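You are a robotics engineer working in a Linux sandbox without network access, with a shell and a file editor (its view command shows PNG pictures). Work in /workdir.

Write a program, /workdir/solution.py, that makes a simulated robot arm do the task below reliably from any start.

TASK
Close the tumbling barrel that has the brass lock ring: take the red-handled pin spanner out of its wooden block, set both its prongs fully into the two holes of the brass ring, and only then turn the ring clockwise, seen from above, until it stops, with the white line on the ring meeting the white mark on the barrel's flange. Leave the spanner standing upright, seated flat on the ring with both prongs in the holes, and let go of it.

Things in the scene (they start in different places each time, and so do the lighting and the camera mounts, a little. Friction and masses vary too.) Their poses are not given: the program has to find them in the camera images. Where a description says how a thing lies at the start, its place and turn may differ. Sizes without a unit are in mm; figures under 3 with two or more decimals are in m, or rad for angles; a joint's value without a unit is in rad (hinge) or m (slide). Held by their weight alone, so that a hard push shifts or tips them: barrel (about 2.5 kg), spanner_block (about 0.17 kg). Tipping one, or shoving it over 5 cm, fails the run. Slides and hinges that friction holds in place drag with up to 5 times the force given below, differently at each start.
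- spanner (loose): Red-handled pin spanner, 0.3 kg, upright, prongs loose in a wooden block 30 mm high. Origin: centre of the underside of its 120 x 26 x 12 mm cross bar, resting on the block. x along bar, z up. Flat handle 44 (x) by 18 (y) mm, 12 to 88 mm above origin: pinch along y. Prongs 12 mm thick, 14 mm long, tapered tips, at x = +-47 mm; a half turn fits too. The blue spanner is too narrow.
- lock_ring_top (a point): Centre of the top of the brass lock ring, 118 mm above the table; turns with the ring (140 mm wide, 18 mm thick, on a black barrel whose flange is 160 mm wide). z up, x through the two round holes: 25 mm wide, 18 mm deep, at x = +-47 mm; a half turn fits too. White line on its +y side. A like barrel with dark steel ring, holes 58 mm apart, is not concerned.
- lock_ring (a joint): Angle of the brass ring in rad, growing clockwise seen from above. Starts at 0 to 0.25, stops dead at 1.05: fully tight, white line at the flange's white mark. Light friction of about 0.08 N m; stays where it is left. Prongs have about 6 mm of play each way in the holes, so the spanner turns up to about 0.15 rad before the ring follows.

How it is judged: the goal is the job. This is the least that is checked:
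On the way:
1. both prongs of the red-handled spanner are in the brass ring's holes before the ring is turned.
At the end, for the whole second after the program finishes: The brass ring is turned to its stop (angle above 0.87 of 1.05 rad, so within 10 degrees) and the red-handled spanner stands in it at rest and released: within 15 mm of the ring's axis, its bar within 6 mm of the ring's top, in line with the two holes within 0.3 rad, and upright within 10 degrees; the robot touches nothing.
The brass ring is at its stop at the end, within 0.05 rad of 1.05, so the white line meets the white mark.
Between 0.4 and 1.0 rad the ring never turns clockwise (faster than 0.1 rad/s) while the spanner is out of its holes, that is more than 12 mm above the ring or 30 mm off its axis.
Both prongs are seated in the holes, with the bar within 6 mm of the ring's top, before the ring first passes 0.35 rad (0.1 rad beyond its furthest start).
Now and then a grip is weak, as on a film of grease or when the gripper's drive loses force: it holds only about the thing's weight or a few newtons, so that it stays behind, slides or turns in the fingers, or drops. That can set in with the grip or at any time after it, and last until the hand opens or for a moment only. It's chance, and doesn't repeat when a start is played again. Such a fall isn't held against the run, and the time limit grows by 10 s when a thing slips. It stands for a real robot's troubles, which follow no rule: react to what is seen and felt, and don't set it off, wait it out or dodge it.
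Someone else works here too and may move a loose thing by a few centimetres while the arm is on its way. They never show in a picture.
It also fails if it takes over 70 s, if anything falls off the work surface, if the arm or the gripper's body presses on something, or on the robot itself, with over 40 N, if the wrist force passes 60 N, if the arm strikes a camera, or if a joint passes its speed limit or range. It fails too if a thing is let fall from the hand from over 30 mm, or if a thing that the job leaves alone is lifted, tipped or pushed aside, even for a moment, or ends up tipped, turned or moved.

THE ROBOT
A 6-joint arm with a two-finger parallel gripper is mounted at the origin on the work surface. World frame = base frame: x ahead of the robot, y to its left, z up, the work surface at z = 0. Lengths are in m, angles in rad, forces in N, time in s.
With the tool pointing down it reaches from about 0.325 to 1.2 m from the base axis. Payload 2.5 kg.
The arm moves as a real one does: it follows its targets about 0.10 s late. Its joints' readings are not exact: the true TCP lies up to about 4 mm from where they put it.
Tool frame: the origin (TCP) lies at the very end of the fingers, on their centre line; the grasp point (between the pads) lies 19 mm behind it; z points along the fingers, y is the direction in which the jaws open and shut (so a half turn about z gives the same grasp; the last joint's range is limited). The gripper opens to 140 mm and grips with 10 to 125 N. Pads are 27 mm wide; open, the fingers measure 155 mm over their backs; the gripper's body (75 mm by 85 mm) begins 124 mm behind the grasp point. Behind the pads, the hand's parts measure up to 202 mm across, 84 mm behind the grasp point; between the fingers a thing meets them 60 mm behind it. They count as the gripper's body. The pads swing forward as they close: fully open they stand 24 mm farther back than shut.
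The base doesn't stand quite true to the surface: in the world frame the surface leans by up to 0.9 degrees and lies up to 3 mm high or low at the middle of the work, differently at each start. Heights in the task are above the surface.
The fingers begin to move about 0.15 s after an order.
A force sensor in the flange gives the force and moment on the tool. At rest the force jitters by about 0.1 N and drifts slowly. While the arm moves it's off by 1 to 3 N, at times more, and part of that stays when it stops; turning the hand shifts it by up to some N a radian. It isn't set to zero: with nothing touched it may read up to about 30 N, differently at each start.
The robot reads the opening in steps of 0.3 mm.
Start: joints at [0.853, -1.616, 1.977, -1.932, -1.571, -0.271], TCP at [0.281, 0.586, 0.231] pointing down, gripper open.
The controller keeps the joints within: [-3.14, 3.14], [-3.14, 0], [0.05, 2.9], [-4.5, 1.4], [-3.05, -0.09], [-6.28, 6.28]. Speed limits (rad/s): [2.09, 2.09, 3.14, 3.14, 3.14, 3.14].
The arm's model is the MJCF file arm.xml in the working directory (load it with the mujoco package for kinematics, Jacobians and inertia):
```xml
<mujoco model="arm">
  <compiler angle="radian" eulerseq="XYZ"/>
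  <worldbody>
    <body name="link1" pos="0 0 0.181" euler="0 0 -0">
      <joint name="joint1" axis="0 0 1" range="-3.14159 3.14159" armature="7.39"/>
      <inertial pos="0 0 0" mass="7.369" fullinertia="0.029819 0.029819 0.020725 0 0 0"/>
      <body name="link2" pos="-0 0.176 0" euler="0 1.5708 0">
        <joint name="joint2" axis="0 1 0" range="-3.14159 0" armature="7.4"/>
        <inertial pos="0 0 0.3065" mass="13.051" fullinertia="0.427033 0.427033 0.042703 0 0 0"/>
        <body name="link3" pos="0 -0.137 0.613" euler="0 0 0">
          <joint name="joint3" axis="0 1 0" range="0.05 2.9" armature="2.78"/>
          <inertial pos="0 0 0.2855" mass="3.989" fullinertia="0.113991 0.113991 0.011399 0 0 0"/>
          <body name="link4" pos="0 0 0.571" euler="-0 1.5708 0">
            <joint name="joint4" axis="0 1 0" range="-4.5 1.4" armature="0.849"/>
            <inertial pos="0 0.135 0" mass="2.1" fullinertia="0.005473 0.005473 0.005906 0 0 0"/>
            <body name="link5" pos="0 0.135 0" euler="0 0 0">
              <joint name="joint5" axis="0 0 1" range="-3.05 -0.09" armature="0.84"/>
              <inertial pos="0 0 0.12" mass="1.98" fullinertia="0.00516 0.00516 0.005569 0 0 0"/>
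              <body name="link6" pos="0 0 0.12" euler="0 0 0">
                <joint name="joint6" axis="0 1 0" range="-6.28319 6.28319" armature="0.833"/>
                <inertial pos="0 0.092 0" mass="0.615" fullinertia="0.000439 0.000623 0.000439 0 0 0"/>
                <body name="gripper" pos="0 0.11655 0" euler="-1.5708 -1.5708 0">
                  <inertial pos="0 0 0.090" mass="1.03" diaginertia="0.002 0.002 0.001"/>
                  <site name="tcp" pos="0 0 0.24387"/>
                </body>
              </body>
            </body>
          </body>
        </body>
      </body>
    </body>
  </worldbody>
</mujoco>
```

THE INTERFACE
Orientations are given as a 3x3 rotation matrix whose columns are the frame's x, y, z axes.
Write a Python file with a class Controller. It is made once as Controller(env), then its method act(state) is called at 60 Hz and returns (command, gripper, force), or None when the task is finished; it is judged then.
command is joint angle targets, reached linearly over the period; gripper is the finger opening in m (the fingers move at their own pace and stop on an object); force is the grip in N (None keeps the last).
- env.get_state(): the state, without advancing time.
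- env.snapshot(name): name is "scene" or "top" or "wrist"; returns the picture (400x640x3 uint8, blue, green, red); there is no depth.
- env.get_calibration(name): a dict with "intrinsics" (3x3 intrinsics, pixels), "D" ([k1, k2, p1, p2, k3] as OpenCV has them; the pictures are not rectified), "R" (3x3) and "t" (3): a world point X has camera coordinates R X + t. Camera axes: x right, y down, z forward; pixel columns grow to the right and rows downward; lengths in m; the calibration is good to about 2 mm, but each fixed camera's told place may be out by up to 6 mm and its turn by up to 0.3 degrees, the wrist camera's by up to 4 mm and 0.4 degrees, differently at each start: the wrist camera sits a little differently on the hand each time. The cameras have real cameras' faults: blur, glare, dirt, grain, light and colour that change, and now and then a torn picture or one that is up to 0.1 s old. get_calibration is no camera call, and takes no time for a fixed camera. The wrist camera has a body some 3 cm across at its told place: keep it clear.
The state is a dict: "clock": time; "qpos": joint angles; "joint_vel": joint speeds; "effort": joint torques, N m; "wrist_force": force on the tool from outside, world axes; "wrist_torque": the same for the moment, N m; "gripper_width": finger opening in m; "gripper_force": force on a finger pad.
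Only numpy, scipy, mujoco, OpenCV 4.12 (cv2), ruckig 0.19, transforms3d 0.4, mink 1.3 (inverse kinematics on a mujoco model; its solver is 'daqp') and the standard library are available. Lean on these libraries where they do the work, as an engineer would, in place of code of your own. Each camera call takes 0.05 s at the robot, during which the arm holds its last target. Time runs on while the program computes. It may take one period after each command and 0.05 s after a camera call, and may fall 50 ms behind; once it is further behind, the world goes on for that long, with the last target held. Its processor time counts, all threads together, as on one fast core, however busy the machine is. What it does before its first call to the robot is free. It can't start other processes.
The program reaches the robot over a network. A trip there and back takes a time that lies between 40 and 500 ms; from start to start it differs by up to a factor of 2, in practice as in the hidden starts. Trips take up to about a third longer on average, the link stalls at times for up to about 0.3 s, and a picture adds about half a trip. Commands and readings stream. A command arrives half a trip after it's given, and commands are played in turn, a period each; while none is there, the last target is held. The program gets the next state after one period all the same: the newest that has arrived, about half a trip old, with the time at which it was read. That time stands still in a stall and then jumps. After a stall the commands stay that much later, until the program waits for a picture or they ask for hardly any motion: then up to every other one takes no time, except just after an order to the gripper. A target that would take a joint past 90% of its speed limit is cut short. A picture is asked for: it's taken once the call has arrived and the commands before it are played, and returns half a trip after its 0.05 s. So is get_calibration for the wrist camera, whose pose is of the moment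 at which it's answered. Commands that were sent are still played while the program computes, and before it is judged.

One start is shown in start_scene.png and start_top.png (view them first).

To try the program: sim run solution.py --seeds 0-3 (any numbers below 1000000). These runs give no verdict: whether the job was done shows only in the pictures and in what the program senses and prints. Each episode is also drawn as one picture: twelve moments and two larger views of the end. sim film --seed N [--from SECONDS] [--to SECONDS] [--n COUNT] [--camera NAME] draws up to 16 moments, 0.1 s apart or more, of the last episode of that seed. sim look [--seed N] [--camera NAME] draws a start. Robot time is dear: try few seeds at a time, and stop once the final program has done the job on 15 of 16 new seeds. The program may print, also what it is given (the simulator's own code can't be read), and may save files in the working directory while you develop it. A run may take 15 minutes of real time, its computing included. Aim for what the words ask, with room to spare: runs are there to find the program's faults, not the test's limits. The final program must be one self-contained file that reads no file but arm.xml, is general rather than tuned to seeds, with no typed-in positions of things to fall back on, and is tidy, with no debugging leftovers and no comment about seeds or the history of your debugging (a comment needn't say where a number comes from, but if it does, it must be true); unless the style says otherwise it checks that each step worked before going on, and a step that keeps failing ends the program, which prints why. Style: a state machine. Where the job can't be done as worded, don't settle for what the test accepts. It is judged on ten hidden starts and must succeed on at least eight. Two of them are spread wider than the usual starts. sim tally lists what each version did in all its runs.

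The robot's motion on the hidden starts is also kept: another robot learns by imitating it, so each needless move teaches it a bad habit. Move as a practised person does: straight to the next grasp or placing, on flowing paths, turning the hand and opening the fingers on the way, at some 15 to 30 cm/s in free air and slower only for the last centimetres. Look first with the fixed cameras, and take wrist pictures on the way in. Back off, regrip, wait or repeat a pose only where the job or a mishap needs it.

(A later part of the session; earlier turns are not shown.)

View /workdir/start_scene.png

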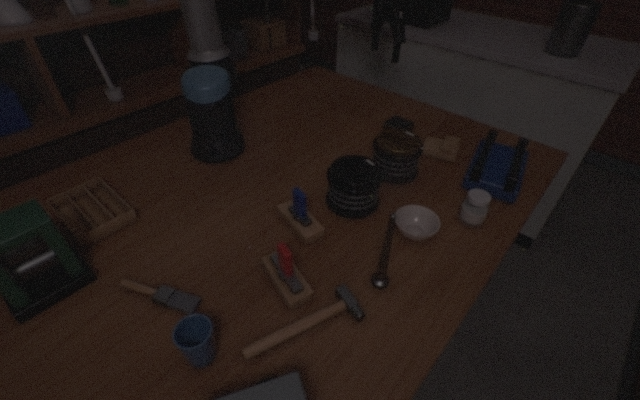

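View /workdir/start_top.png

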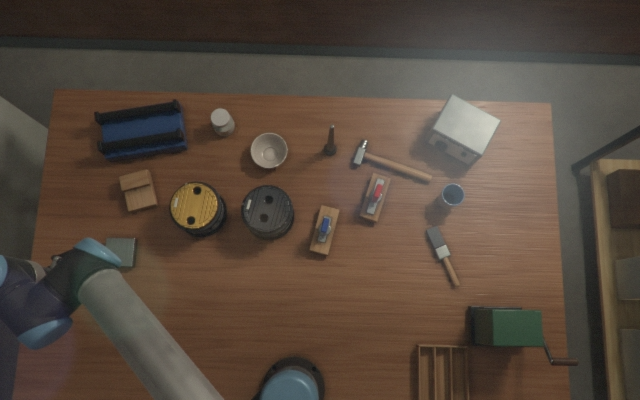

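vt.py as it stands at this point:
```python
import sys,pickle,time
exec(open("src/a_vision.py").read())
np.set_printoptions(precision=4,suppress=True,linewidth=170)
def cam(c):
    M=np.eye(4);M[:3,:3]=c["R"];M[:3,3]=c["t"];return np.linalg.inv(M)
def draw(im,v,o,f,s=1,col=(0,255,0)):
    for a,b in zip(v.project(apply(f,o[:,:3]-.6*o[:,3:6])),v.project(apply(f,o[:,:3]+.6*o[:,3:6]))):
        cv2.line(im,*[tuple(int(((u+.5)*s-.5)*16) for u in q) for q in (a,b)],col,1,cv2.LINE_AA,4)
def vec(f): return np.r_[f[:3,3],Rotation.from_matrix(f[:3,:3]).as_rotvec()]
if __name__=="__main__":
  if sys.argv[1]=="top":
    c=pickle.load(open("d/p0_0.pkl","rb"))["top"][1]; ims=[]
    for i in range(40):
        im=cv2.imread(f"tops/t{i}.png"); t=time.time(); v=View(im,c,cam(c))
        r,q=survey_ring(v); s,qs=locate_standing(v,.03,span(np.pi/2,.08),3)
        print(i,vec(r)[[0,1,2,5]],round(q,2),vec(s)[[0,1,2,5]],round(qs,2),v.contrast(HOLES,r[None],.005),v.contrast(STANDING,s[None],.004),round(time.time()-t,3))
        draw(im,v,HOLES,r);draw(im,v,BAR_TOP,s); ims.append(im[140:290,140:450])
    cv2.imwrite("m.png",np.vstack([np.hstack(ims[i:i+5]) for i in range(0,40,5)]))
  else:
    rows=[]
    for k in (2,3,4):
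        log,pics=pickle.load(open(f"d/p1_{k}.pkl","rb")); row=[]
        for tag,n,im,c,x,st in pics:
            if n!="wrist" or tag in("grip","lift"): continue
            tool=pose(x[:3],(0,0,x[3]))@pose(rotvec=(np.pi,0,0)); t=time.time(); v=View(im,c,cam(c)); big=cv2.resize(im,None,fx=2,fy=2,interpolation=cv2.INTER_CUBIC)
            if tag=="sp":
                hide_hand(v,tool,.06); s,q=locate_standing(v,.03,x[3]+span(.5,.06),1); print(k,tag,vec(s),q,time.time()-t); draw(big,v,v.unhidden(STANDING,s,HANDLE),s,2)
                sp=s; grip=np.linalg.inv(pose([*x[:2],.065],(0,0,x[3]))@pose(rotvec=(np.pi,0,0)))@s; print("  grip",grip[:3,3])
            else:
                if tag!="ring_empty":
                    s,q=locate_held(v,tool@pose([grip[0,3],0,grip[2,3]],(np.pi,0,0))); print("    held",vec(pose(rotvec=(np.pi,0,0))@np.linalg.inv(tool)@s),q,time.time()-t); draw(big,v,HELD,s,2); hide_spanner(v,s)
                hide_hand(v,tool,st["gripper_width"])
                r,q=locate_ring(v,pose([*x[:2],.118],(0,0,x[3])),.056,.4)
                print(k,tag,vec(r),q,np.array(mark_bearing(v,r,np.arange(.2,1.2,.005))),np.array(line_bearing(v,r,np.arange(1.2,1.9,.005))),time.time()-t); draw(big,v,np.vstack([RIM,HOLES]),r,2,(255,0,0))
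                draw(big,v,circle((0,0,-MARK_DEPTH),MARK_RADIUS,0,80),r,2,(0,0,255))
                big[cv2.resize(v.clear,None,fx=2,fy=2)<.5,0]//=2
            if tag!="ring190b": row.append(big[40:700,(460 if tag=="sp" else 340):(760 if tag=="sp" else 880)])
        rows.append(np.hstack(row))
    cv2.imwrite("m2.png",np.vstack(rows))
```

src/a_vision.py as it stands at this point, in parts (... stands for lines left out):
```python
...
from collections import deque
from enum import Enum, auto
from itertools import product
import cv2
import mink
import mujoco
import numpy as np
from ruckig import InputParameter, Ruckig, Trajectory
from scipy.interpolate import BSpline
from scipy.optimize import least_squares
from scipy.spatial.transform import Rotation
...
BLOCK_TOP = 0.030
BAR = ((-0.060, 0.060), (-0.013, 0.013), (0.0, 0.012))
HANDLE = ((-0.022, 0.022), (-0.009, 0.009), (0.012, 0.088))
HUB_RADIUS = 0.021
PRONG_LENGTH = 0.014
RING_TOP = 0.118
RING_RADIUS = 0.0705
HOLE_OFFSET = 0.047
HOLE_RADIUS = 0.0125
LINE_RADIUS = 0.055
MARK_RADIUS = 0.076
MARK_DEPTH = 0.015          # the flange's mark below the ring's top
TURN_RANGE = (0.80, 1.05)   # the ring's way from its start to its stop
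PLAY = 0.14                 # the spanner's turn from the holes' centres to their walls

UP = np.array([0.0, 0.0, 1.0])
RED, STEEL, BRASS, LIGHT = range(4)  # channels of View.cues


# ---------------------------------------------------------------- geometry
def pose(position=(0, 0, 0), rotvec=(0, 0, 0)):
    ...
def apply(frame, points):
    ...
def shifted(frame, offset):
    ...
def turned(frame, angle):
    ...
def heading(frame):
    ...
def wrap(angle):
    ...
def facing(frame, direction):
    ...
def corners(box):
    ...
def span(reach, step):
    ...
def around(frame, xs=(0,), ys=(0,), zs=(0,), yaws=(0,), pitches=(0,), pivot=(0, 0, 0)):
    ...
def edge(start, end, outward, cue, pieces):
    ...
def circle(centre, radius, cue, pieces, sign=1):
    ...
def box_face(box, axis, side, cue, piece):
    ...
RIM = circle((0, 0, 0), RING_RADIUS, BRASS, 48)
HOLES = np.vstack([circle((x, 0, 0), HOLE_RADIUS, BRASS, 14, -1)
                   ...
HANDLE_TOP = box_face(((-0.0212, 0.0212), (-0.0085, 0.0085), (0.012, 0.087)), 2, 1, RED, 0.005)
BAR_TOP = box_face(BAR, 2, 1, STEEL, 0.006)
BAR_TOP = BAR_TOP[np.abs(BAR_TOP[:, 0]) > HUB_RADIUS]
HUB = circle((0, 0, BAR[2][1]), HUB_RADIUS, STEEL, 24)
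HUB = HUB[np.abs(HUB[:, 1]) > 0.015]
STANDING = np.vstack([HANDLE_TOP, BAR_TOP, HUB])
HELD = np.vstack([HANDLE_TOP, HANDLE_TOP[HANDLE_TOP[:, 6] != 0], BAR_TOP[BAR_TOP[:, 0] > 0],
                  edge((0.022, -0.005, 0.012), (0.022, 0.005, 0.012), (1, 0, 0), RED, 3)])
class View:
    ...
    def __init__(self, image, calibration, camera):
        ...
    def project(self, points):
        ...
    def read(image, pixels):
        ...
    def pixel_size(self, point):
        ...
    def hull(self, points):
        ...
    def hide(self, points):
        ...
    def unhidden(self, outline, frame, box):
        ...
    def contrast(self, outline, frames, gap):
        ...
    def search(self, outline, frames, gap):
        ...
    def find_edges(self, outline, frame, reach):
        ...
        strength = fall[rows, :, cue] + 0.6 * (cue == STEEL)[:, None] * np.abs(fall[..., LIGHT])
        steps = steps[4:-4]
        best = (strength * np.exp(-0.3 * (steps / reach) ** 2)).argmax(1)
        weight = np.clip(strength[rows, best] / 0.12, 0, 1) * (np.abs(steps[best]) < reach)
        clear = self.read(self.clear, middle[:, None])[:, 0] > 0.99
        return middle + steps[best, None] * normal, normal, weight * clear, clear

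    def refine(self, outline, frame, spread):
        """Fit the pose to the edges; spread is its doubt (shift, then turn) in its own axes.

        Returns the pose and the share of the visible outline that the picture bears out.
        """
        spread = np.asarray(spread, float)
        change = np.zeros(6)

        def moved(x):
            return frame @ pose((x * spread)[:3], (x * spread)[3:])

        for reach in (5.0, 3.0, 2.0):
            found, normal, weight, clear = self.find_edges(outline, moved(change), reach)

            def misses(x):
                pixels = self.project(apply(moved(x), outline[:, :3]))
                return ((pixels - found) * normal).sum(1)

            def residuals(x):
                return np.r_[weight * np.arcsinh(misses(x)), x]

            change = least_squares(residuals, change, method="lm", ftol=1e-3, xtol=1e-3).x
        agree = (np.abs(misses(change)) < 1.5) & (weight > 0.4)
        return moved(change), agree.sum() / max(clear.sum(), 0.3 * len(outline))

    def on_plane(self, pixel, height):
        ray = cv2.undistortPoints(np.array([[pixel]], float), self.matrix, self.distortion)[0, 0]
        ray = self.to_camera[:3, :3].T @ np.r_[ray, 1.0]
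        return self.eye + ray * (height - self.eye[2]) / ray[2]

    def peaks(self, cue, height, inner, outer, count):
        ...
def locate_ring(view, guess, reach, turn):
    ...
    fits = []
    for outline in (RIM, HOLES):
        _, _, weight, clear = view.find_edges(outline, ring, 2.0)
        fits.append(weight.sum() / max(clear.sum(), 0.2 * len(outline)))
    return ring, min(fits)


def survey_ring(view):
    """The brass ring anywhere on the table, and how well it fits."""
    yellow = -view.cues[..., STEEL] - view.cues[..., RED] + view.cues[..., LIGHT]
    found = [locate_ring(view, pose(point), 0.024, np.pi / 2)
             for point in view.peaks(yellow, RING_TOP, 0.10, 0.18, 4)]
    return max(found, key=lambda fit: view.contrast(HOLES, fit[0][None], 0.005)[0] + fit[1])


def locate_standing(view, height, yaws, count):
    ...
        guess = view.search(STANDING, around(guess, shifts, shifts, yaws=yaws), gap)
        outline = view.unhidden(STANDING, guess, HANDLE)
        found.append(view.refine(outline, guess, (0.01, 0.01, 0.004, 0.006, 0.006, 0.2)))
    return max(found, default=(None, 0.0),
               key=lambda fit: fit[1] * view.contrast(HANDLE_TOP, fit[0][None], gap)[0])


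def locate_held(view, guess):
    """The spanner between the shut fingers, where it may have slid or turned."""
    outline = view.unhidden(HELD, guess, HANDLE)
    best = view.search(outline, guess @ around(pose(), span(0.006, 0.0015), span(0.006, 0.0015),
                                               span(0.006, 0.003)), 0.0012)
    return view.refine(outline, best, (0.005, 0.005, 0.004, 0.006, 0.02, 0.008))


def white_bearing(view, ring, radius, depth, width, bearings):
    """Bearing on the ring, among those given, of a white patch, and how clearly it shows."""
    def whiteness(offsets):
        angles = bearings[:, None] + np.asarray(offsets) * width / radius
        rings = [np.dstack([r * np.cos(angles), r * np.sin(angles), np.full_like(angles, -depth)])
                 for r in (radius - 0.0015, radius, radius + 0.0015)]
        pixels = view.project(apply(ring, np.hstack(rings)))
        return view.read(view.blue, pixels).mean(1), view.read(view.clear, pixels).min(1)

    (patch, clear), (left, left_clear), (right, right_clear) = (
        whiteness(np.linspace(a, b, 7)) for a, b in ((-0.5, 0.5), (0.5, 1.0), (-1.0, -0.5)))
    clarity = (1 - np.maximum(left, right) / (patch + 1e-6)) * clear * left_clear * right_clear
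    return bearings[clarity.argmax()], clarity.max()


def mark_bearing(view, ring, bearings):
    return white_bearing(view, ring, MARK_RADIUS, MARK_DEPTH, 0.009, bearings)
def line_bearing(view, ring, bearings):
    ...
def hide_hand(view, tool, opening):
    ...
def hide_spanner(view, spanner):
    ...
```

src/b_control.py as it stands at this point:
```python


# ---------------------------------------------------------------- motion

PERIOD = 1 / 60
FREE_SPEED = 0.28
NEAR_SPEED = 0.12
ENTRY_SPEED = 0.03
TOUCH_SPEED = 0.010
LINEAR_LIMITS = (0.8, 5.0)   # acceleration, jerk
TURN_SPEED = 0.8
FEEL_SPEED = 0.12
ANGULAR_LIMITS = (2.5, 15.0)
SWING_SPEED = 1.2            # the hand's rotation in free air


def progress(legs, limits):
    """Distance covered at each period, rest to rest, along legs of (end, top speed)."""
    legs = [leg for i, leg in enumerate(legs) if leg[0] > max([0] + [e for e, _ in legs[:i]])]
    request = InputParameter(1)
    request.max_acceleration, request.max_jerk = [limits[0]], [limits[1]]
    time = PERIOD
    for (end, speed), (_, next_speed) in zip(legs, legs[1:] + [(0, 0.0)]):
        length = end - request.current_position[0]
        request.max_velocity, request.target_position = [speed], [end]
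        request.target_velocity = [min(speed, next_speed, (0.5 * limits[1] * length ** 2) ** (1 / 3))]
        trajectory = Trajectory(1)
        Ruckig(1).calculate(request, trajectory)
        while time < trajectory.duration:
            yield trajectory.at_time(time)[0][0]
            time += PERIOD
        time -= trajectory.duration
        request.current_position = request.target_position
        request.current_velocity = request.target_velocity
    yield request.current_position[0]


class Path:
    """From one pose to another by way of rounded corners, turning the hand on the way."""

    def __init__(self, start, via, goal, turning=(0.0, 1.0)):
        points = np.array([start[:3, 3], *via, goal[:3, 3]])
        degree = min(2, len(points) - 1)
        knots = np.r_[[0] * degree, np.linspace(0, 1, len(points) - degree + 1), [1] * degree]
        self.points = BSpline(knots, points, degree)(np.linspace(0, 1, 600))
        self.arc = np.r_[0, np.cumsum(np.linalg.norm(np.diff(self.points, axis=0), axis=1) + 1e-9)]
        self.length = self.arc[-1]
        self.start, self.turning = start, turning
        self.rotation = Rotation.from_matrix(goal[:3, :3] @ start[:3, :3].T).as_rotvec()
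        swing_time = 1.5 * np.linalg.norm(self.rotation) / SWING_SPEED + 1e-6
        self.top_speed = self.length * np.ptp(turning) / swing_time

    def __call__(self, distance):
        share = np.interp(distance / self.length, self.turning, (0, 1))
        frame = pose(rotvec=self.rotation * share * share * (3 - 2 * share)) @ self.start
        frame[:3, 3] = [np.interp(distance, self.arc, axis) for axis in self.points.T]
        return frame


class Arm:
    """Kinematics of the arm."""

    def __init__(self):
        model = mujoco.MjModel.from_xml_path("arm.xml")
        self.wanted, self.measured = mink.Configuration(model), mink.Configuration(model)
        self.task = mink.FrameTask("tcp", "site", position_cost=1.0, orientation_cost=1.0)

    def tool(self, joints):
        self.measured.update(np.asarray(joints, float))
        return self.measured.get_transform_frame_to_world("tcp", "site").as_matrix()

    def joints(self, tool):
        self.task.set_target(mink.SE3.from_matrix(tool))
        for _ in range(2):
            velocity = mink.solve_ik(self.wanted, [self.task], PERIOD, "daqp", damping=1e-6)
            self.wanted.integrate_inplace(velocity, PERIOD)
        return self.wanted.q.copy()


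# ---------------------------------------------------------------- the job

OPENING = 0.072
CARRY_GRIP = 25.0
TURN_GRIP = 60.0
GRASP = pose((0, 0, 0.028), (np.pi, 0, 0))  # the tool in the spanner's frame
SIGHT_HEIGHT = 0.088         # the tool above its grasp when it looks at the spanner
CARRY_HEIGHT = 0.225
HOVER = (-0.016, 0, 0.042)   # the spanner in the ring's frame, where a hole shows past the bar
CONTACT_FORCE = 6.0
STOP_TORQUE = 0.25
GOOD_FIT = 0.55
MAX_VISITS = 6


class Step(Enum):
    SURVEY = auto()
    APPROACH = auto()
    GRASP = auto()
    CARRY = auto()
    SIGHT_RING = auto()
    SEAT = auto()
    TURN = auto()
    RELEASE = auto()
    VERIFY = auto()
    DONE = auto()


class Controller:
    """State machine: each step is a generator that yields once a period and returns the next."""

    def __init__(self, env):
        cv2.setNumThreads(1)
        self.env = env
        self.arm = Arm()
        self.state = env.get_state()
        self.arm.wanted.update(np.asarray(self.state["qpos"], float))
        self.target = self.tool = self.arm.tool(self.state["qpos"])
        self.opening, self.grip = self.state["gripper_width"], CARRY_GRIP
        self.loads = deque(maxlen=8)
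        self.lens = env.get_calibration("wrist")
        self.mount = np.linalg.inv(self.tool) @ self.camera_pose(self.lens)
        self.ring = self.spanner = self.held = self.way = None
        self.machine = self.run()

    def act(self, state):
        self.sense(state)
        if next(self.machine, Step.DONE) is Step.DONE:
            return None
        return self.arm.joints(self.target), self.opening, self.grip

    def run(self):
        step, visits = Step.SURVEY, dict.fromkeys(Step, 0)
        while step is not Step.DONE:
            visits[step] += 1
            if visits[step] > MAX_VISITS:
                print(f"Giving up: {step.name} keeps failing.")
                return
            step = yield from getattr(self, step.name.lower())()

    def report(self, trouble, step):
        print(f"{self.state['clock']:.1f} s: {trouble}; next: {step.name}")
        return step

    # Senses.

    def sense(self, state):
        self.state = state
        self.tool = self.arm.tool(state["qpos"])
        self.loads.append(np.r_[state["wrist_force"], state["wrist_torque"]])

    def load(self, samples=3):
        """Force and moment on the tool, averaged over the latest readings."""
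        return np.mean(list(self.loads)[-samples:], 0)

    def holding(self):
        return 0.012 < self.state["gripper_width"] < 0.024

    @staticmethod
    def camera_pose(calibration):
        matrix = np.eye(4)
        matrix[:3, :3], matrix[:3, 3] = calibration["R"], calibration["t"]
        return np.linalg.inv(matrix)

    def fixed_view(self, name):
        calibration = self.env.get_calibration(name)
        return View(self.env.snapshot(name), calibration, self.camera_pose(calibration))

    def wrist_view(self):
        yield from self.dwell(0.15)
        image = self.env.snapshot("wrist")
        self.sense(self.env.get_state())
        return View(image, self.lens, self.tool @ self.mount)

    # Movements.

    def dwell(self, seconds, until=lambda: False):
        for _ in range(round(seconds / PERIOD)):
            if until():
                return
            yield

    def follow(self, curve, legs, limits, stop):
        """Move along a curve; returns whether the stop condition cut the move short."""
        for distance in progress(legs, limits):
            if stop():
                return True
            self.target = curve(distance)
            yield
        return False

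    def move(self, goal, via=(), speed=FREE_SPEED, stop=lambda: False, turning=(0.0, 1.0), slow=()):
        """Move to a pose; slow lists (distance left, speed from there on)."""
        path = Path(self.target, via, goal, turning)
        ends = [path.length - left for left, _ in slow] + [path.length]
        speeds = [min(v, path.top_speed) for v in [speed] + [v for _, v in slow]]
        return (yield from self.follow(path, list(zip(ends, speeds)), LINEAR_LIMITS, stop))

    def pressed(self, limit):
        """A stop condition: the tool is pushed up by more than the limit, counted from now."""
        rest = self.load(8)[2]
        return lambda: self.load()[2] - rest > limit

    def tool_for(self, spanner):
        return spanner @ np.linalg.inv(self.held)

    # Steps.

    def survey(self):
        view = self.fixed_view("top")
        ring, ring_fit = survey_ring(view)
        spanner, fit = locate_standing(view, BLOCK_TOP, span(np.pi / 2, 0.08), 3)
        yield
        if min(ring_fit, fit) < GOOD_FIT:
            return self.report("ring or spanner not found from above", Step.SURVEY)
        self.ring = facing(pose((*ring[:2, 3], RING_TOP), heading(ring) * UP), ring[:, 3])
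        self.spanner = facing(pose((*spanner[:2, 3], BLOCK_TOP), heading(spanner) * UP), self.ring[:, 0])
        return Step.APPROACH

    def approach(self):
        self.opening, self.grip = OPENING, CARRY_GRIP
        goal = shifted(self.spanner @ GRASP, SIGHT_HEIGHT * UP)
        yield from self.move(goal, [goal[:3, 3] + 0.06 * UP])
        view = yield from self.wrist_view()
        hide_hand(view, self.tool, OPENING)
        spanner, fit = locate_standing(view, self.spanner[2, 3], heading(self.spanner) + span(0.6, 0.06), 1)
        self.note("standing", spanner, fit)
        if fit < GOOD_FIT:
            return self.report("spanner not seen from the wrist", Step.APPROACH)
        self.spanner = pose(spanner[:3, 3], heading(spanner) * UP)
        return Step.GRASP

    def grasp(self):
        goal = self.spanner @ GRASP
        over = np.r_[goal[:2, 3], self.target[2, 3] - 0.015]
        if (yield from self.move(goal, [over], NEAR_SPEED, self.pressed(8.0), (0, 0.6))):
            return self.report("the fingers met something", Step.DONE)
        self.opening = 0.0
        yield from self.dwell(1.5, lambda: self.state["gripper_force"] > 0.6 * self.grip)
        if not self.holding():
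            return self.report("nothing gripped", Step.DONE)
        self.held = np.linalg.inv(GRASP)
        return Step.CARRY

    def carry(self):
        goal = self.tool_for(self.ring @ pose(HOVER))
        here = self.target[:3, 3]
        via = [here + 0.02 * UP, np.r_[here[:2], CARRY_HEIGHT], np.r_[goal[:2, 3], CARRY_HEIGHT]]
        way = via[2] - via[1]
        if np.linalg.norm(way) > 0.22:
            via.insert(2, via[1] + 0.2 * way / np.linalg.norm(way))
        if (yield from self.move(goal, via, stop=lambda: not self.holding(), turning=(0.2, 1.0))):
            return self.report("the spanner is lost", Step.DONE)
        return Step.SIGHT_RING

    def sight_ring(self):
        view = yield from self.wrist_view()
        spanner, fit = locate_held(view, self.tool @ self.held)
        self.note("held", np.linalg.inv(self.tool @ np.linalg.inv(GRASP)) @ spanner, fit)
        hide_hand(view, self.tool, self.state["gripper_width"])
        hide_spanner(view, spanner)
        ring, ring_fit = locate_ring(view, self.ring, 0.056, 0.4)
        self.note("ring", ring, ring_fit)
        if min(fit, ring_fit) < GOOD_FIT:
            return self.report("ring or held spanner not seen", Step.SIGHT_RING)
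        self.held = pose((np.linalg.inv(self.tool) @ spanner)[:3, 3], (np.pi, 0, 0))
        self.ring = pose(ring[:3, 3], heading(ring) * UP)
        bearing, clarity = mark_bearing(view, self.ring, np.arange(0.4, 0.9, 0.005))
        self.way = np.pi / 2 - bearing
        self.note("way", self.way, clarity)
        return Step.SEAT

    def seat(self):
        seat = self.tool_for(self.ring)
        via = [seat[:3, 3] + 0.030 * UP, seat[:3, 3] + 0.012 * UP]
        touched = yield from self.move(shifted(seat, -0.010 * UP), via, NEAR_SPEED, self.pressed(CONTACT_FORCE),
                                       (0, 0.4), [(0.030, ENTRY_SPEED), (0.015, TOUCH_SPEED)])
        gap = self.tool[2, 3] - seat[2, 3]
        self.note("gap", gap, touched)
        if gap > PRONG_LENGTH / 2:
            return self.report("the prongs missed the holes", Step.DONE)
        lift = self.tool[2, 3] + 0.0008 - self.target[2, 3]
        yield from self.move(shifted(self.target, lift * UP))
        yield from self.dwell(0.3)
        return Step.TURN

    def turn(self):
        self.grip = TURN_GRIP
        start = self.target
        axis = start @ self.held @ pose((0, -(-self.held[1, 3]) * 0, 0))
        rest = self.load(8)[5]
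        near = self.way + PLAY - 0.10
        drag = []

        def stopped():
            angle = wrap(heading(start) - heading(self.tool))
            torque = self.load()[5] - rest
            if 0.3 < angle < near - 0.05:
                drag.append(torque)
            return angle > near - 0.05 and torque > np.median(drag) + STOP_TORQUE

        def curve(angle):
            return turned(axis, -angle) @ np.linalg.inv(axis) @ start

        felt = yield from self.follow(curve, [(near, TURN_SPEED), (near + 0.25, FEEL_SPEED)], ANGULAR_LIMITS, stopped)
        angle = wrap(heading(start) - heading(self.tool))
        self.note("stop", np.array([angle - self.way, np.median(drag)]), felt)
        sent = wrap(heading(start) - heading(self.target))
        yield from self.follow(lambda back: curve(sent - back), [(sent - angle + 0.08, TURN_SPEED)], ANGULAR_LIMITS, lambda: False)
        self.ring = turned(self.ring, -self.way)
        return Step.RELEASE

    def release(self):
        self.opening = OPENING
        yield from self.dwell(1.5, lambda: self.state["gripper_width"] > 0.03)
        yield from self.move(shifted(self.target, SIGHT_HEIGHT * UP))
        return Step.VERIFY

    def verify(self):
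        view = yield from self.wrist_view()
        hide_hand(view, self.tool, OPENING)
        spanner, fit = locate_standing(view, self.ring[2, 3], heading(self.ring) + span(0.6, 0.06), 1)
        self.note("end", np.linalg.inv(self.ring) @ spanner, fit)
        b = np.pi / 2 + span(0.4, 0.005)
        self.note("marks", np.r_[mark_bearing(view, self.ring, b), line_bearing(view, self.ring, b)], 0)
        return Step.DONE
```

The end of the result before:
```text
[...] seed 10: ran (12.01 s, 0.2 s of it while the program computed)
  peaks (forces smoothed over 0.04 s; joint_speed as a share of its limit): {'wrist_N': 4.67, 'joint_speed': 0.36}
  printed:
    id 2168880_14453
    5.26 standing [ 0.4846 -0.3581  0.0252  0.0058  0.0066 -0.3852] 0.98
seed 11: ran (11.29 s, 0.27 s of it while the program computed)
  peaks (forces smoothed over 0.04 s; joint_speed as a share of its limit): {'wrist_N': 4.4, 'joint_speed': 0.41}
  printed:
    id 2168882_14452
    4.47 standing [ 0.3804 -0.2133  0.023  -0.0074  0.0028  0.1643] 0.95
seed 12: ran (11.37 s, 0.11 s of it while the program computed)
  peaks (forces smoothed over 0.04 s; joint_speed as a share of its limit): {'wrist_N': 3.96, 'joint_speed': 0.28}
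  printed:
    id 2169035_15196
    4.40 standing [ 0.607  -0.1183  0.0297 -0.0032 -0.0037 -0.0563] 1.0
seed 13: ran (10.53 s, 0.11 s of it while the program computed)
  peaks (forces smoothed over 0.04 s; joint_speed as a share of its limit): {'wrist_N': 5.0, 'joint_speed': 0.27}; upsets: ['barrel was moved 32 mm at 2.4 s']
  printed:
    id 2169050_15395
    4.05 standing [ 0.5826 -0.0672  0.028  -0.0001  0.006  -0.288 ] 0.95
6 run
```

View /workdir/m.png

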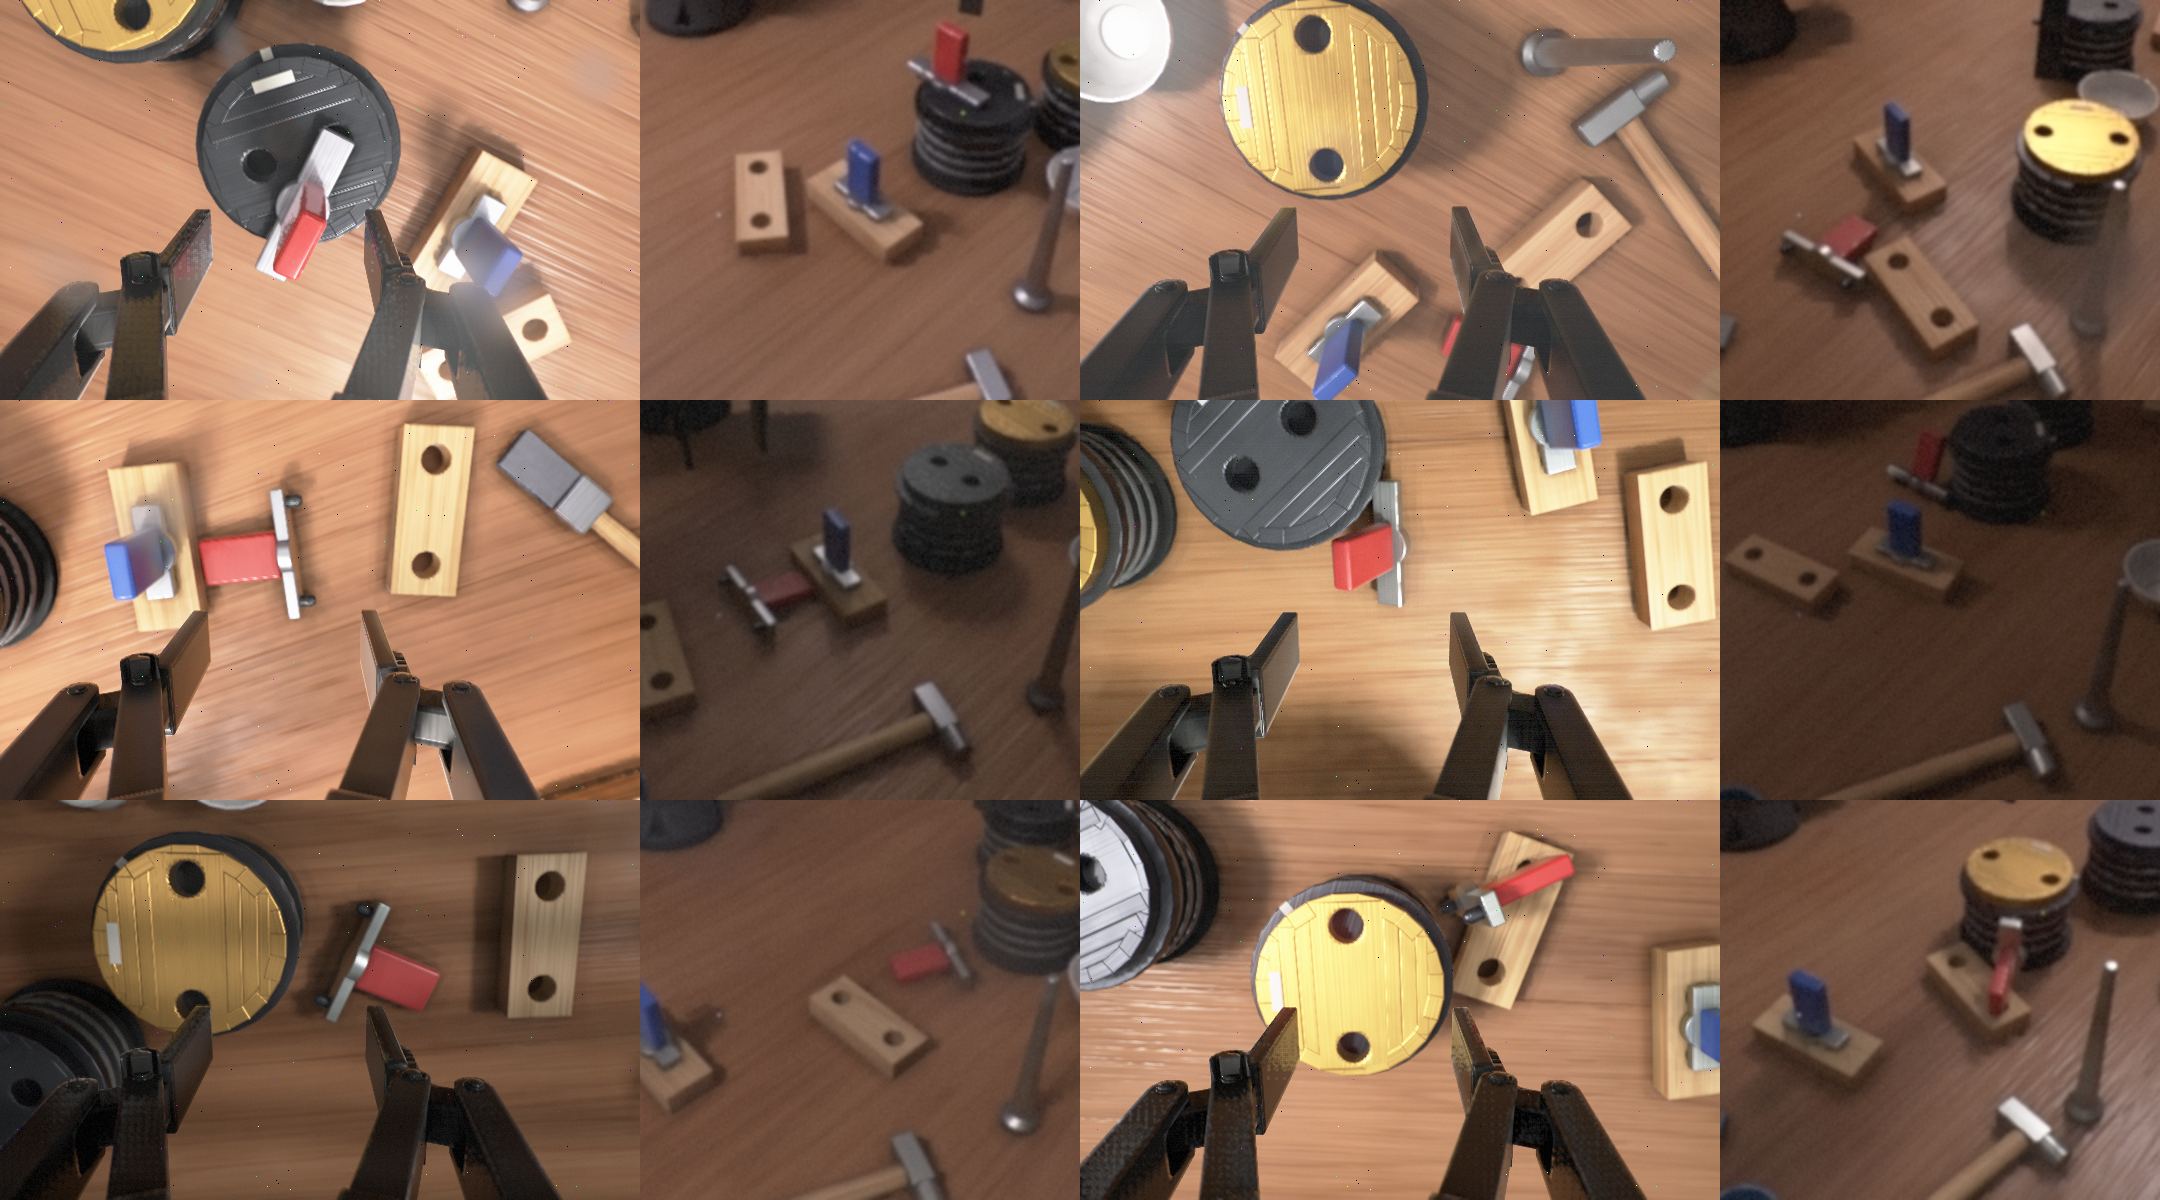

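```bash
cd /workdir; python - <<'E'
s=open("src/a_vision.py").read()
a=s.index("def locate_held"); b=s.index("def white_bearing")
s=s[:a]+'''def locate_held(view, guess):
    """The spanner pinched by its flats, where it may have slid or turned, and how well it fits."""
    ends = HELD[HELD[:, 6] != 0]
    slides = np.arange(-0.056, 0.021, 0.002)
    changes = around(pose(), span(0.015, 0.0015), zs=slides, pitches=span(0.35, 0.05),
                     pivot=(0, 0, 0.06))
    doubt = np.linalg.norm((changes - np.eye(4)).reshape(-1, 16), axis=1)
    found = []
    for starts in (changes[doubt < 0.012], changes):
        best = view.search(ends[::2], guess @ starts, 0.0015)
        best = view.search(HELD, best @ around(pose(), ys=span(0.006, 0.001)), 0.0012)
        best, fit = view.refine(view.unhidden(HELD, best, HANDLE), best,
                                (0.005, 0.005, 0.004, 0.006, 0.025, 0.008))
        found.append((best, min(fit, view.support(ends, best))))
        if found[-1][1] > 0.75:
            break
    return max(found, key=lambda fit: fit[1])


'''+s[b:]
s=s.replace('''    def refine(self''','''    def support(self, outline, frame):
        """The share of the outline in view that the picture bears out."""
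        found, _, weight, clear = self.find_edges(outline, frame, 3.0)
        misses = np.linalg.norm(found - self.project(apply(frame, outline[:, :3])), axis=1)
        return np.sum((misses < 1.6) & (weight > 0.4)) / max(clear.sum(), 0.2 * len(outline))

    def refine(self''')
a=s.index("            def misses(x)"); b=s.index("    def on_plane")
s=s[:a]+'''            def residuals(x):
                misses = ((self.project(apply(moved(x), outline[:, :3])) - found) * normal).sum(1)
                return np.r_[weight * np.arcsinh(misses), x]

            change = least_squares(residuals, change, method="lm", ftol=1e-3, xtol=1e-3).x
        return moved(change), self.support(outline, moved(change))

'''+s[b:]
s=s.replace("found, normal, weight, clear = self.find_edges(outline, moved","found, normal, weight, _ = self.find_edges(outline, moved")
a=s.index("    fits = []\n"); b=s.index("def survey_ring")
s=s[:a]+"    return ring, min(view.support(RIM, ring), view.support(HOLES, ring))\n\n\n"+s[b:]
s=s.replace("PLAY = 0.14 ","PLAY = 0.15 ")
open("src/a_vision.py","w").write(s)

s=open("src/b_control.py").read()
s=s.replace("TOUCH_SPEED = 0.010","TOUCH_SPEED = 0.008").replace("FEEL_SPEED = 0.12","FEEL_SPEED = 0.08").replace("CARRY_GRIP = 25.0","CARRY_GRIP = 15.0").replace("CONTACT_FORCE = 6.0","CONTACT_FORCE = 4.5").replace("STOP_TORQUE = 0.25","STOP_TORQUE = 0.17")
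s=s.replace("self.held = self.way = None","self.held = None\n        self.stop_heading = self.stop_doubt = None\n        self.drag, self.rest_torque, self.felt_stop = 0.4, 0.0, False")
a=s.index("    def grasp(self)")
s=s[:a]+'''    def grasp(self):
        goal = self.spanner @ GRASP
        over = np.r_[goal[:2, 3], self.target[2, 3] - 0.015]
        if (yield from self.move(goal, [over], NEAR_SPEED, self.pressed(8.0), (0, 0.6))):
            self.target = self.tool
            return self.report("the fingers met something", Step.RELEASE)
        self.opening = 0.0
        self.rest_torque = self.load(8)[5]
        yield from self.dwell(1.5, self.gripping)
        if not self.gripping():
            return self.report("no firm grip", Step.RELEASE)
        self.held = np.linalg.inv(GRASP)
        return Step.TURN if self.seated() else Step.CARRY

    def gripping(self):
        return self.holding() and self.state["gripper_force"] > 0.5 * CARRY_GRIP

    def seated(self):
        offset = np.linalg.inv(self.ring) @ self.spanner
        return (np.hypot(*offset[:2, 3]) < 0.012 and offset[2, 3] < PRONG_LENGTH / 2
                and offset[2, 2] > np.cos(0.1))

    def carry(self):
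        goal = self.tool_for(self.ring @ pose(HOVER))
        here = self.target[:3, 3]
        via = [here + 0.02 * UP, np.r_[here[:2], CARRY_HEIGHT], np.r_[goal[:2, 3], CARRY_HEIGHT]]
        way = via[2] - via[1]
        if np.linalg.norm(way) > 0.22:
            via.insert(2, via[1] + 0.2 * way / np.linalg.norm(way))
        if (yield from self.move(goal, via, stop=lambda: not self.holding(), turning=(0.2, 1.0))):
            return self.report("the spanner is lost", Step.APPROACH)
        return Step.SIGHT_RING

    def sight_ring(self):
        view = yield from self.wrist_view()
        spanner, fit = locate_held(view, self.tool @ self.held)
        self.note("held", np.linalg.inv(self.tool @ np.linalg.inv(GRASP)) @ spanner, fit)
        hide_hand(view, self.tool, self.state["gripper_width"])
        hide_spanner(view, spanner)
        ring, ring_fit = locate_ring(view, self.ring, 0.056, 0.4)
        self.note("ring", ring, ring_fit)
        if min(fit, ring_fit) < GOOD_FIT:
            return self.report("ring or held spanner not seen", Step.SIGHT_RING)
        self.held = pose((np.linalg.inv(self.tool) @ spanner)[:3, 3], (np.pi, 0, 0))
        self.ring = level(ring)
        least, most = TURN_RANGE
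        bearing, clarity = mark_bearing(view, self.ring, np.pi / 2 - np.arange(least - 0.1, most + 0.1, 0.005))
        way, self.stop_doubt = (np.pi / 2 - bearing, 0.1) if clarity > 0.1 else (least, most - least + 0.1)
        self.stop_heading = heading(self.ring) - way
        self.note("way", way, clarity)
        return Step.SEAT

    def seat(self):
        seat = self.tool_for(self.ring)
        via = [seat[:3, 3] + 0.030 * UP, seat[:3, 3] + 0.012 * UP]
        self.rest_torque = self.load(8)[5]
        touched = yield from self.move(shifted(seat, -0.010 * UP), via, NEAR_SPEED, self.pressed(CONTACT_FORCE),
                                       (0, 0.4), [(0.030, ENTRY_SPEED), (0.015, TOUCH_SPEED)])
        gap = self.tool[2, 3] - seat[2, 3]
        self.note("gap", gap, touched)
        self.target = shifted(self.target, (self.tool[2, 3] - self.target[2, 3]) * UP)
        if gap > PRONG_LENGTH / 2:
            yield from self.move(self.tool_for(self.ring @ pose(HOVER)), [self.target[:3, 3] + 0.02 * UP])
            return self.report("the prongs missed the holes", Step.SIGHT_RING)
        self.spanner = self.target @ self.held
        if not touched:
            return self.report("the spanner gave way in the fingers", Step.RELEASE)
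        return Step.TURN

    def turn(self):
        self.grip = TURN_GRIP
        start = self.target
        axis = level(start @ pose(self.held[:3, 3] * (1, 0, 1)))
        near = wrap(heading(start) - self.stop_heading) + PLAY - 0.04
        drags = deque(maxlen=20)
        self.felt_stop = False

        def curve(angle):
            return turned(axis, -angle) @ np.linalg.inv(axis) @ start

        def angle_of(tool):
            return wrap(heading(start) - heading(tool))

        def stopped():
            angle, torque = angle_of(self.tool), self.load()[5] - self.rest_torque
            if 2 * PLAY < angle < near - 0.08:
                drags.append(torque)
                self.drag = np.median(drags)
            self.felt_stop = angle > near - 0.08 and torque > self.drag + STOP_TORQUE
            return self.felt_stop or self.state["gripper_width"] > 0.0205 or torque > 1.0

        legs = [(near, TURN_SPEED), (max(near, 0) + 0.04 + self.stop_doubt, FEEL_SPEED)]
        if not (yield from self.follow(curve, legs, ANGULAR_LIMITS, stopped)):
            yield from self.dwell(0.4, stopped)
        reached, sent = angle_of(self.tool), angle_of(self.target)
        self.note("stop", np.array([reached - near, self.drag]), self.felt_stop)
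        self.opening = OPENING
        yield from self.follow(lambda back: curve(sent - back), [(sent - reached + 0.03, TURN_SPEED)],
                               ANGULAR_LIMITS, lambda: False)
        self.spanner = level(self.target @ self.held)
        return Step.RELEASE if self.felt_stop else self.report("the stop was not felt", Step.RELEASE)

    def release(self):
        self.opening, self.grip = OPENING, CARRY_GRIP
        yield from self.dwell(1.5, lambda: self.state["gripper_width"] > 0.024)
        yield from self.move(shifted(self.target, SIGHT_HEIGHT * UP))
        return Step.VERIFY

    def verify(self):
        view = yield from self.wrist_view()
        hide_hand(view, self.tool, OPENING)
        spanner, fit = locate_standing(view, self.spanner[2, 3], heading(self.spanner) + span(0.6, 0.06), 1)
        if fit < GOOD_FIT:
            return self.report("spanner not seen from the wrist", Step.VERIFY)
        self.spanner = level(spanner)
        hide_spanner(view, spanner)
        ring = view.search(RIM, around(self.ring, span(0.02, 0.004), span(0.02, 0.004)), 0.003)
        ring, fit = view.refine(RIM, ring, (0.01, 0.01, 0.004, 0.004, 0.004, 0.0))
        if fit > GOOD_FIT:
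            self.ring = pose(ring[:3, 3], heading(self.spanner) * UP)
        self.note("end", np.linalg.inv(self.ring) @ spanner, fit)
        if not self.seated():
            return self.report("the spanner is not in the ring", Step.GRASP)
        line, line_clarity = line_bearing(view, self.ring, np.pi / 2 + span(0.25, 0.005))
        expected = np.pi / 2 + wrap(self.stop_heading - heading(self.ring))
        mark, mark_clarity = mark_bearing(view, self.ring, expected + span(0.35, 0.005))
        self.note("marks", [line - mark, line - np.pi / 2, line_clarity, mark_clarity], 0)
        if min(line_clarity, mark_clarity) > 0.1:
            self.stop_heading, self.stop_doubt = heading(self.ring) + mark - np.pi / 2, 0.1
            tight = line - mark < (0.08 if self.felt_stop else 0.03)
        else:
            tight = self.felt_stop
        return Step.DONE if tight else self.report("the ring is not at its stop", Step.GRASP)
'''
open("src/b_control.py","w").write(s)
s=open("src/a_vision.py").read()
s=s.replace('''def wrap(''','''def level(frame):
    """The upright frame with the same origin and heading."""
    return pose(frame[:3, 3], heading(frame) * UP)


def wrap(''')
open("src/a_vision.py","w").write(s)
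E
python vt.py w | grep -v grip| cut -c1-130;cat src/a_vision.py src/b_control.py src/dbg.py > dev.py; sim run dev.py --seeds 14-21 | tee out.txt | grep -v picture
```

```text
2 ring_empty [ 0.5803  0.2926  0.1254  0.0004  0.0001 -0.2437] 0.7948717948717948 [0.69   0.3643] [ 1.34 -0.  ] 0.0434846878051757
2 sp [ 0.6145 -0.0919  0.029   0.0122  0.0026  0.2282] 0.9672131147540983 0.06941509246826172
    held [-0.0069  0.0003 -0.0329  0.005   0.0196  0.0022] 0.8571428571428571 0.049346923828125
2 ring230 [ 0.5805  0.2928  0.1257  0.0005 -0.0001 -0.2466] 0.9444444444444444 [0.695  0.3064] [1.59  0.028] 0.0671687126159668
    held [-0.0068  0.0001 -0.0331  0.0034  0.0172  0.004 ] 0.8979591836734694 0.041675567626953125
2 ring190 [ 0.5805  0.2925  0.1255  0.0004  0.0002 -0.2489] 0.8928571428571428 [0.695  0.3113] [1.585  0.0244] 0.06132388114929199
    held [-0.0069 -0.     -0.0327  0.0022  0.0207  0.0035] 0.8571428571428571 0.04733538627624512
2 ring190b [ 0.5804  0.2926  0.1254  0.0007  0.0002 -0.2497] 0.95 [0.695  0.4387] [1.605  0.0671] 0.06503939628601074
3 ring_empty [ 0.5662  0.2942  0.1203 -0.0002 -0.0005 -0.1881] 1.0 [0.72   0.2315] [ 1.355 -0.   ] 0.035462379455566406
3 sp [ 0.5261 -0.266   0.0233  0.0072 -0.0002 -0.0279] 1.0 0.022032976150512695
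    held [ 0.0015  0.0002 -0.0338 -0.0125 -0.0335 -0.0072] 0.6326530612244898 0.09078693389892578
3 ring230 [ 0.5662  0.2943  0.1207  0.     -0.0003 -0.4647] 0.16666666666666666 [0.995  0.2112] [1.81   0.1804] 0.1184735298156738
    held [-0.006   0.0002 -0.0403 -0.0038  0.0176 -0.0042] 0.8367346938775511 0.0158541202545166
3 ring190 [ 0.5829  0.2853  0.1204  0.0001 -0.0002 -0.1893] 1.0 [0.72   0.2146] [1.53  0.185] 0.03180122375488281
    held [-0.0041  0.0002 -0.039  -0.0032  0.0026 -0.0043] 0.7755102040816326 0.017033815383911133
3 ring190b [ 0.583   0.2851  0.1208 -0.      0.     -0.1886] 1.0 [0.72   0.2419] [1.54   0.1819] 0.03863096237182617
4 ring_empty [ 0.4332  0.0946  0.1195 -0.0002  0.0004  0.7917] 1.0 [0.775  0.3738] [1.66   0.2428] 0.02508544921875
4 sp [ 0.6104 -0.2689  0.0262  0.0022  0.0082  0.2464] 1.0 0.022426843643188477
    held [-0.0005  0.004  -0.0358 -0.0001  0.0274 -0.0049] 0.7755102040816326 0.018618106842041016
4 ring230 [0.4332 0.0946 0.1196 0.0004 0.0004 0.7856] 1.0 [0.775  0.3527] [1.53   0.3228] 0.03500819206237793
    held [-0.0007  0.0043 -0.036   0.0014  0.0274 -0.0068] 0.7551020408163265 0.029891252517700195
4 ring190 [0.4334 0.0947 0.1195 0.0004 0.0006 0.7801] 1.0 [0.785  0.3414] [1.54   0.3036] 0.046851396560668945
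    held [-0.0015  0.0042 -0.0368  0.0014  0.0324 -0.0012] 0.7959183673469388 0.01832103729248047
4 ring190b [0.4334 0.0946 0.1196 0.0002 0.0003 0.7916] 1.0 [0.775  0.3845] [1.575  0.4069] 0.037842750549316406
seed 14: ran (15.16 s, 0.17 s of it while the program computed)
  peaks (forces smoothed over 0.04 s; joint_speed as a share of its limit): {'wrist_N': 17.69, 'joint_speed': 0.32}
  printed:
    id 2170549_19660
    3.83 standing [ 0.4795 -0.0758  0.0273 -0.0047  0.0008  0.4765] 1.0
    7.82 held [-0.0007 -0.0001  0.0037  0.0016  0.0239  0.0016] 0.94
    7.82 ring [ 0.5449  0.1669  0.1177 -0.0002 -0.0001  0.8217] 1.0
    7.82 way 0.9500000000000003 0.52
    9.68 gap 0.0004977767974133074 1.0
    11.97 stop [0.0168 0.3255] 1.0
    13.73 end [ 0.0017  0.     -0.0006  0.0004 -0.0027  0.    ] 1.0
    13.73 marks [0.0129 0.135  0.397  0.2842] 0.0
seed 15: ran (18.01 s, 0.17 s of it while the program computed)
  peaks (forces smoothed over 0.04 s; joint_speed as a share of its limit): {'wrist_N': 23.76, 'joint_speed': 0.3}
  printed:
    id 2170550_19664
    4.94 standing [ 0.6186 -0.3367  0.0237  0.0102  0.0068  0.087 ] 1.0
    10.49 held [-0.0001  0.0045 -0.0039  0.0032  0.0286  0.006 ] 0.92
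    10.49 ring [ 0.6201  0.3318  0.1226  0.0012  0.0001 -0.2952] 1.0
    10.49 way 0.8100000000000002 0.42
    12.45 gap 0.0003734996963919712 1.0
    14.83 stop [0.0341 0.2806] 1.0
    16.60 end [ 0.0006 -0.0002 -0.0023  0.0083  0.0091 -0.    ] 1.0
    16.60 marks [0.0072 0.135  0.3814 0.4183] 0.0
seed 16: ran (16.92 s, 0.16 s of it while the program computed)
  peaks (forces smoothed over 0.04 s; joint_speed as a share of its limit): {'wrist_N': 28.27, 'joint_speed': 0.35}; upsets: ['barrel was moved 20 mm at 2.9 s']
  printed:
    id 2170549_19662
    4.20 standing [ 0.4643 -0.1736  0.0317 -0.0031  0.0037 -0.7568] 0.98
    8.27 held [ 0.0002  0.0012  0.0034 -0.0006  0.0122  0.0013] 0.88
    8.27 ring [ 0.5855  0.0135  0.1224 -0.0004  0.0005  0.2146] 1.0
    8.27 way 0.9500000000000003 0.53
    10.53 gap -0.0005783943190490193 1.0
    13.72 stop [0.0836 0.3297] 1.0
    15.52 end [ 0.0006  0.0007 -0.0023 -0.0027  0.0021  0.    ] 1.0
    15.52 marks [-0.0439  0.085   0.4434  0.41  ] 0.0
seed 17: ran (16.56 s, 0.26 s of it while the program computed)
  peaks (forces smoothed over 0.04 s; joint_speed as a share of its limit): {'wrist_N': 22.28, 'joint_speed': 0.34}
  printed:
    id 2170550_19666
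    4.32 standing [ 0.4716 -0.1844  0.0279  0.0092 -0.0009 -0.4137] 0.97
    9.18 held [ 0.0005  0.001   0.0055 -0.002   0.0172 -0.    ] 0.86
    9.18 ring [ 0.6458  0.2914  0.1254  0.0008 -0.0002  0.2254] 1.0
    9.18 way 0.9350000000000003 0.48
    10.88 gap 0.002229106306833706 1.0
    13.32 stop [0.0351 0.2344] 1.0
    15.13 end [-0.0003  0.0015 -0.0034  0.0114  0.0053 -0.    ] 1.0
    15.13 marks [0.0488 0.165  0.3627 0.4144] 0.0
seed 18: ran (16.75 s, 0.17 s of it while the program computed)
  peaks (forces smoothed over 0.04 s; joint_speed as a share of its limit): {'wrist_N': 18.72, 'joint_speed': 0.31}; upsets: ['barrel was moved 35 mm at 8.2 s']
  printed:
    id 2170761_20370
    4.47 standing [ 0.5301 -0.1849  0.0296  0.0013 -0.0071  0.3788] 0.97
    8.67 held [ 0.0009  0.0002  0.0051  0.0019  0.0054 -0.0014] 0.92
    8.67 ring [ 0.6256  0.1265  0.1234 -0.0002 -0.0004 -0.0089] 1.0
    8.67 way 1.0500000000000003 0.42
    10.57 gap 0.0014707665485922394 1.0
    13.53 stop [0.0617 0.0987] 1.0
    15.31 end [ 0.0012 -0.0004 -0.0015  0.0105  0.0022 -0.    ] 1.0
    15.31 marks [0.03   0.16   0.3967 0.3508] 0.0
seed 19: ran (21.86 s, 0.17 s of it while the program computed)
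  peaks (forces smoothed over 0.04 s; joint_speed as a share of its limit): {'wrist_N': 40.52, 'joint_speed': 0.38}
  printed:
    id 2170776_20453
    5.10 standing [ 0.4307 -0.3609  0.0233  0.0038 -0.0044 -0.0435] 0.98
    7.5 s: the spanner is lost; next: APPROACH
    8.72 standing [ 0.4305 -0.3574  0.0232  0.0053 -0.0042 -0.0494] 0.98
    13.71 held [-0.0005  0.0032  0.0035  0.005   0.0121 -0.0037] 0.9
    13.71 ring [ 0.5517  0.1444  0.1192  0.0003 -0.0003 -0.1552] 1.0
    13.71 way 0.9350000000000003 0.47
    15.80 gap 0.0006919536977133545 1.0
    18.40 stop [0.0274 0.1757] 1.0
    20.43 end [ 0.001  -0.0001 -0.0023  0.011   0.0039 -0.    ] 1.0
    20.43 marks [0.006  0.125  0.4542 0.3668] 0.0
seed 20: ran (15.9 s, 0.17 s of it while the program computed)
  peaks (forces smoothed over 0.04 s; joint_speed as a share of its limit): {'wrist_N': 20.1, 'joint_speed': 0.33}; upsets: ['barrel was moved 26 mm at 7.6 s']
  printed:
    id 2170790_20510
    4.28 standing [ 0.4754 -0.1618  0.0294 -0.0036 -0.0013 -0.2298] 1.0
    8.53 held [0.0002 0.0005 0.0046 0.0004 0.0173 0.0007] 0.96
    8.53 ring [ 0.5811  0.1395  0.1175 -0.0008 -0.0005  0.4985] 1.0
    8.53 way 1.0300000000000002 0.54
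    10.20 gap 0.002842713803391239 1.0
    12.74 stop [0.0324 0.2904] 1.0
    14.48 end [ 0.0003 -0.     -0.0011  0.001  -0.0027  0.    ] 1.0
    14.48 marks [0.0684 0.2    0.4059 0.4424] 0.0
seed 21: ran (15.27 s, 0.24 s of it while the program computed)
  peaks (forces smoothed over 0.04 s; joint_speed as a share of its limit): {'wrist_N': 22.83, 'joint_speed': 0.45}
  printed:
    id 2170803_20559
    3.92 standing [ 0.4759 -0.0603  0.0295 -0.0016  0.0099  0.9036] 0.98
    8.25 held [ 0.006   0.0002  0.0086 -0.0025 -0.0141 -0.0056] 0.76
    8.25 ring [ 0.6745  0.2151  0.1152 -0.0004  0.0006 -0.0025] 1.0
    8.25 way 1.0500000000000003 0.46
    9.53 gap 0.005958798495069473 1.0
    11.88 stop [-0.0014  0.5888] 1.0
    13.85 end [-0.0042  0.0002 -0.0012 -0.0125  0.0027  0.    ] 1.0
    13.85 marks [-0.0192  0.08    0.4069  0.3697] 0.0
8 run
```

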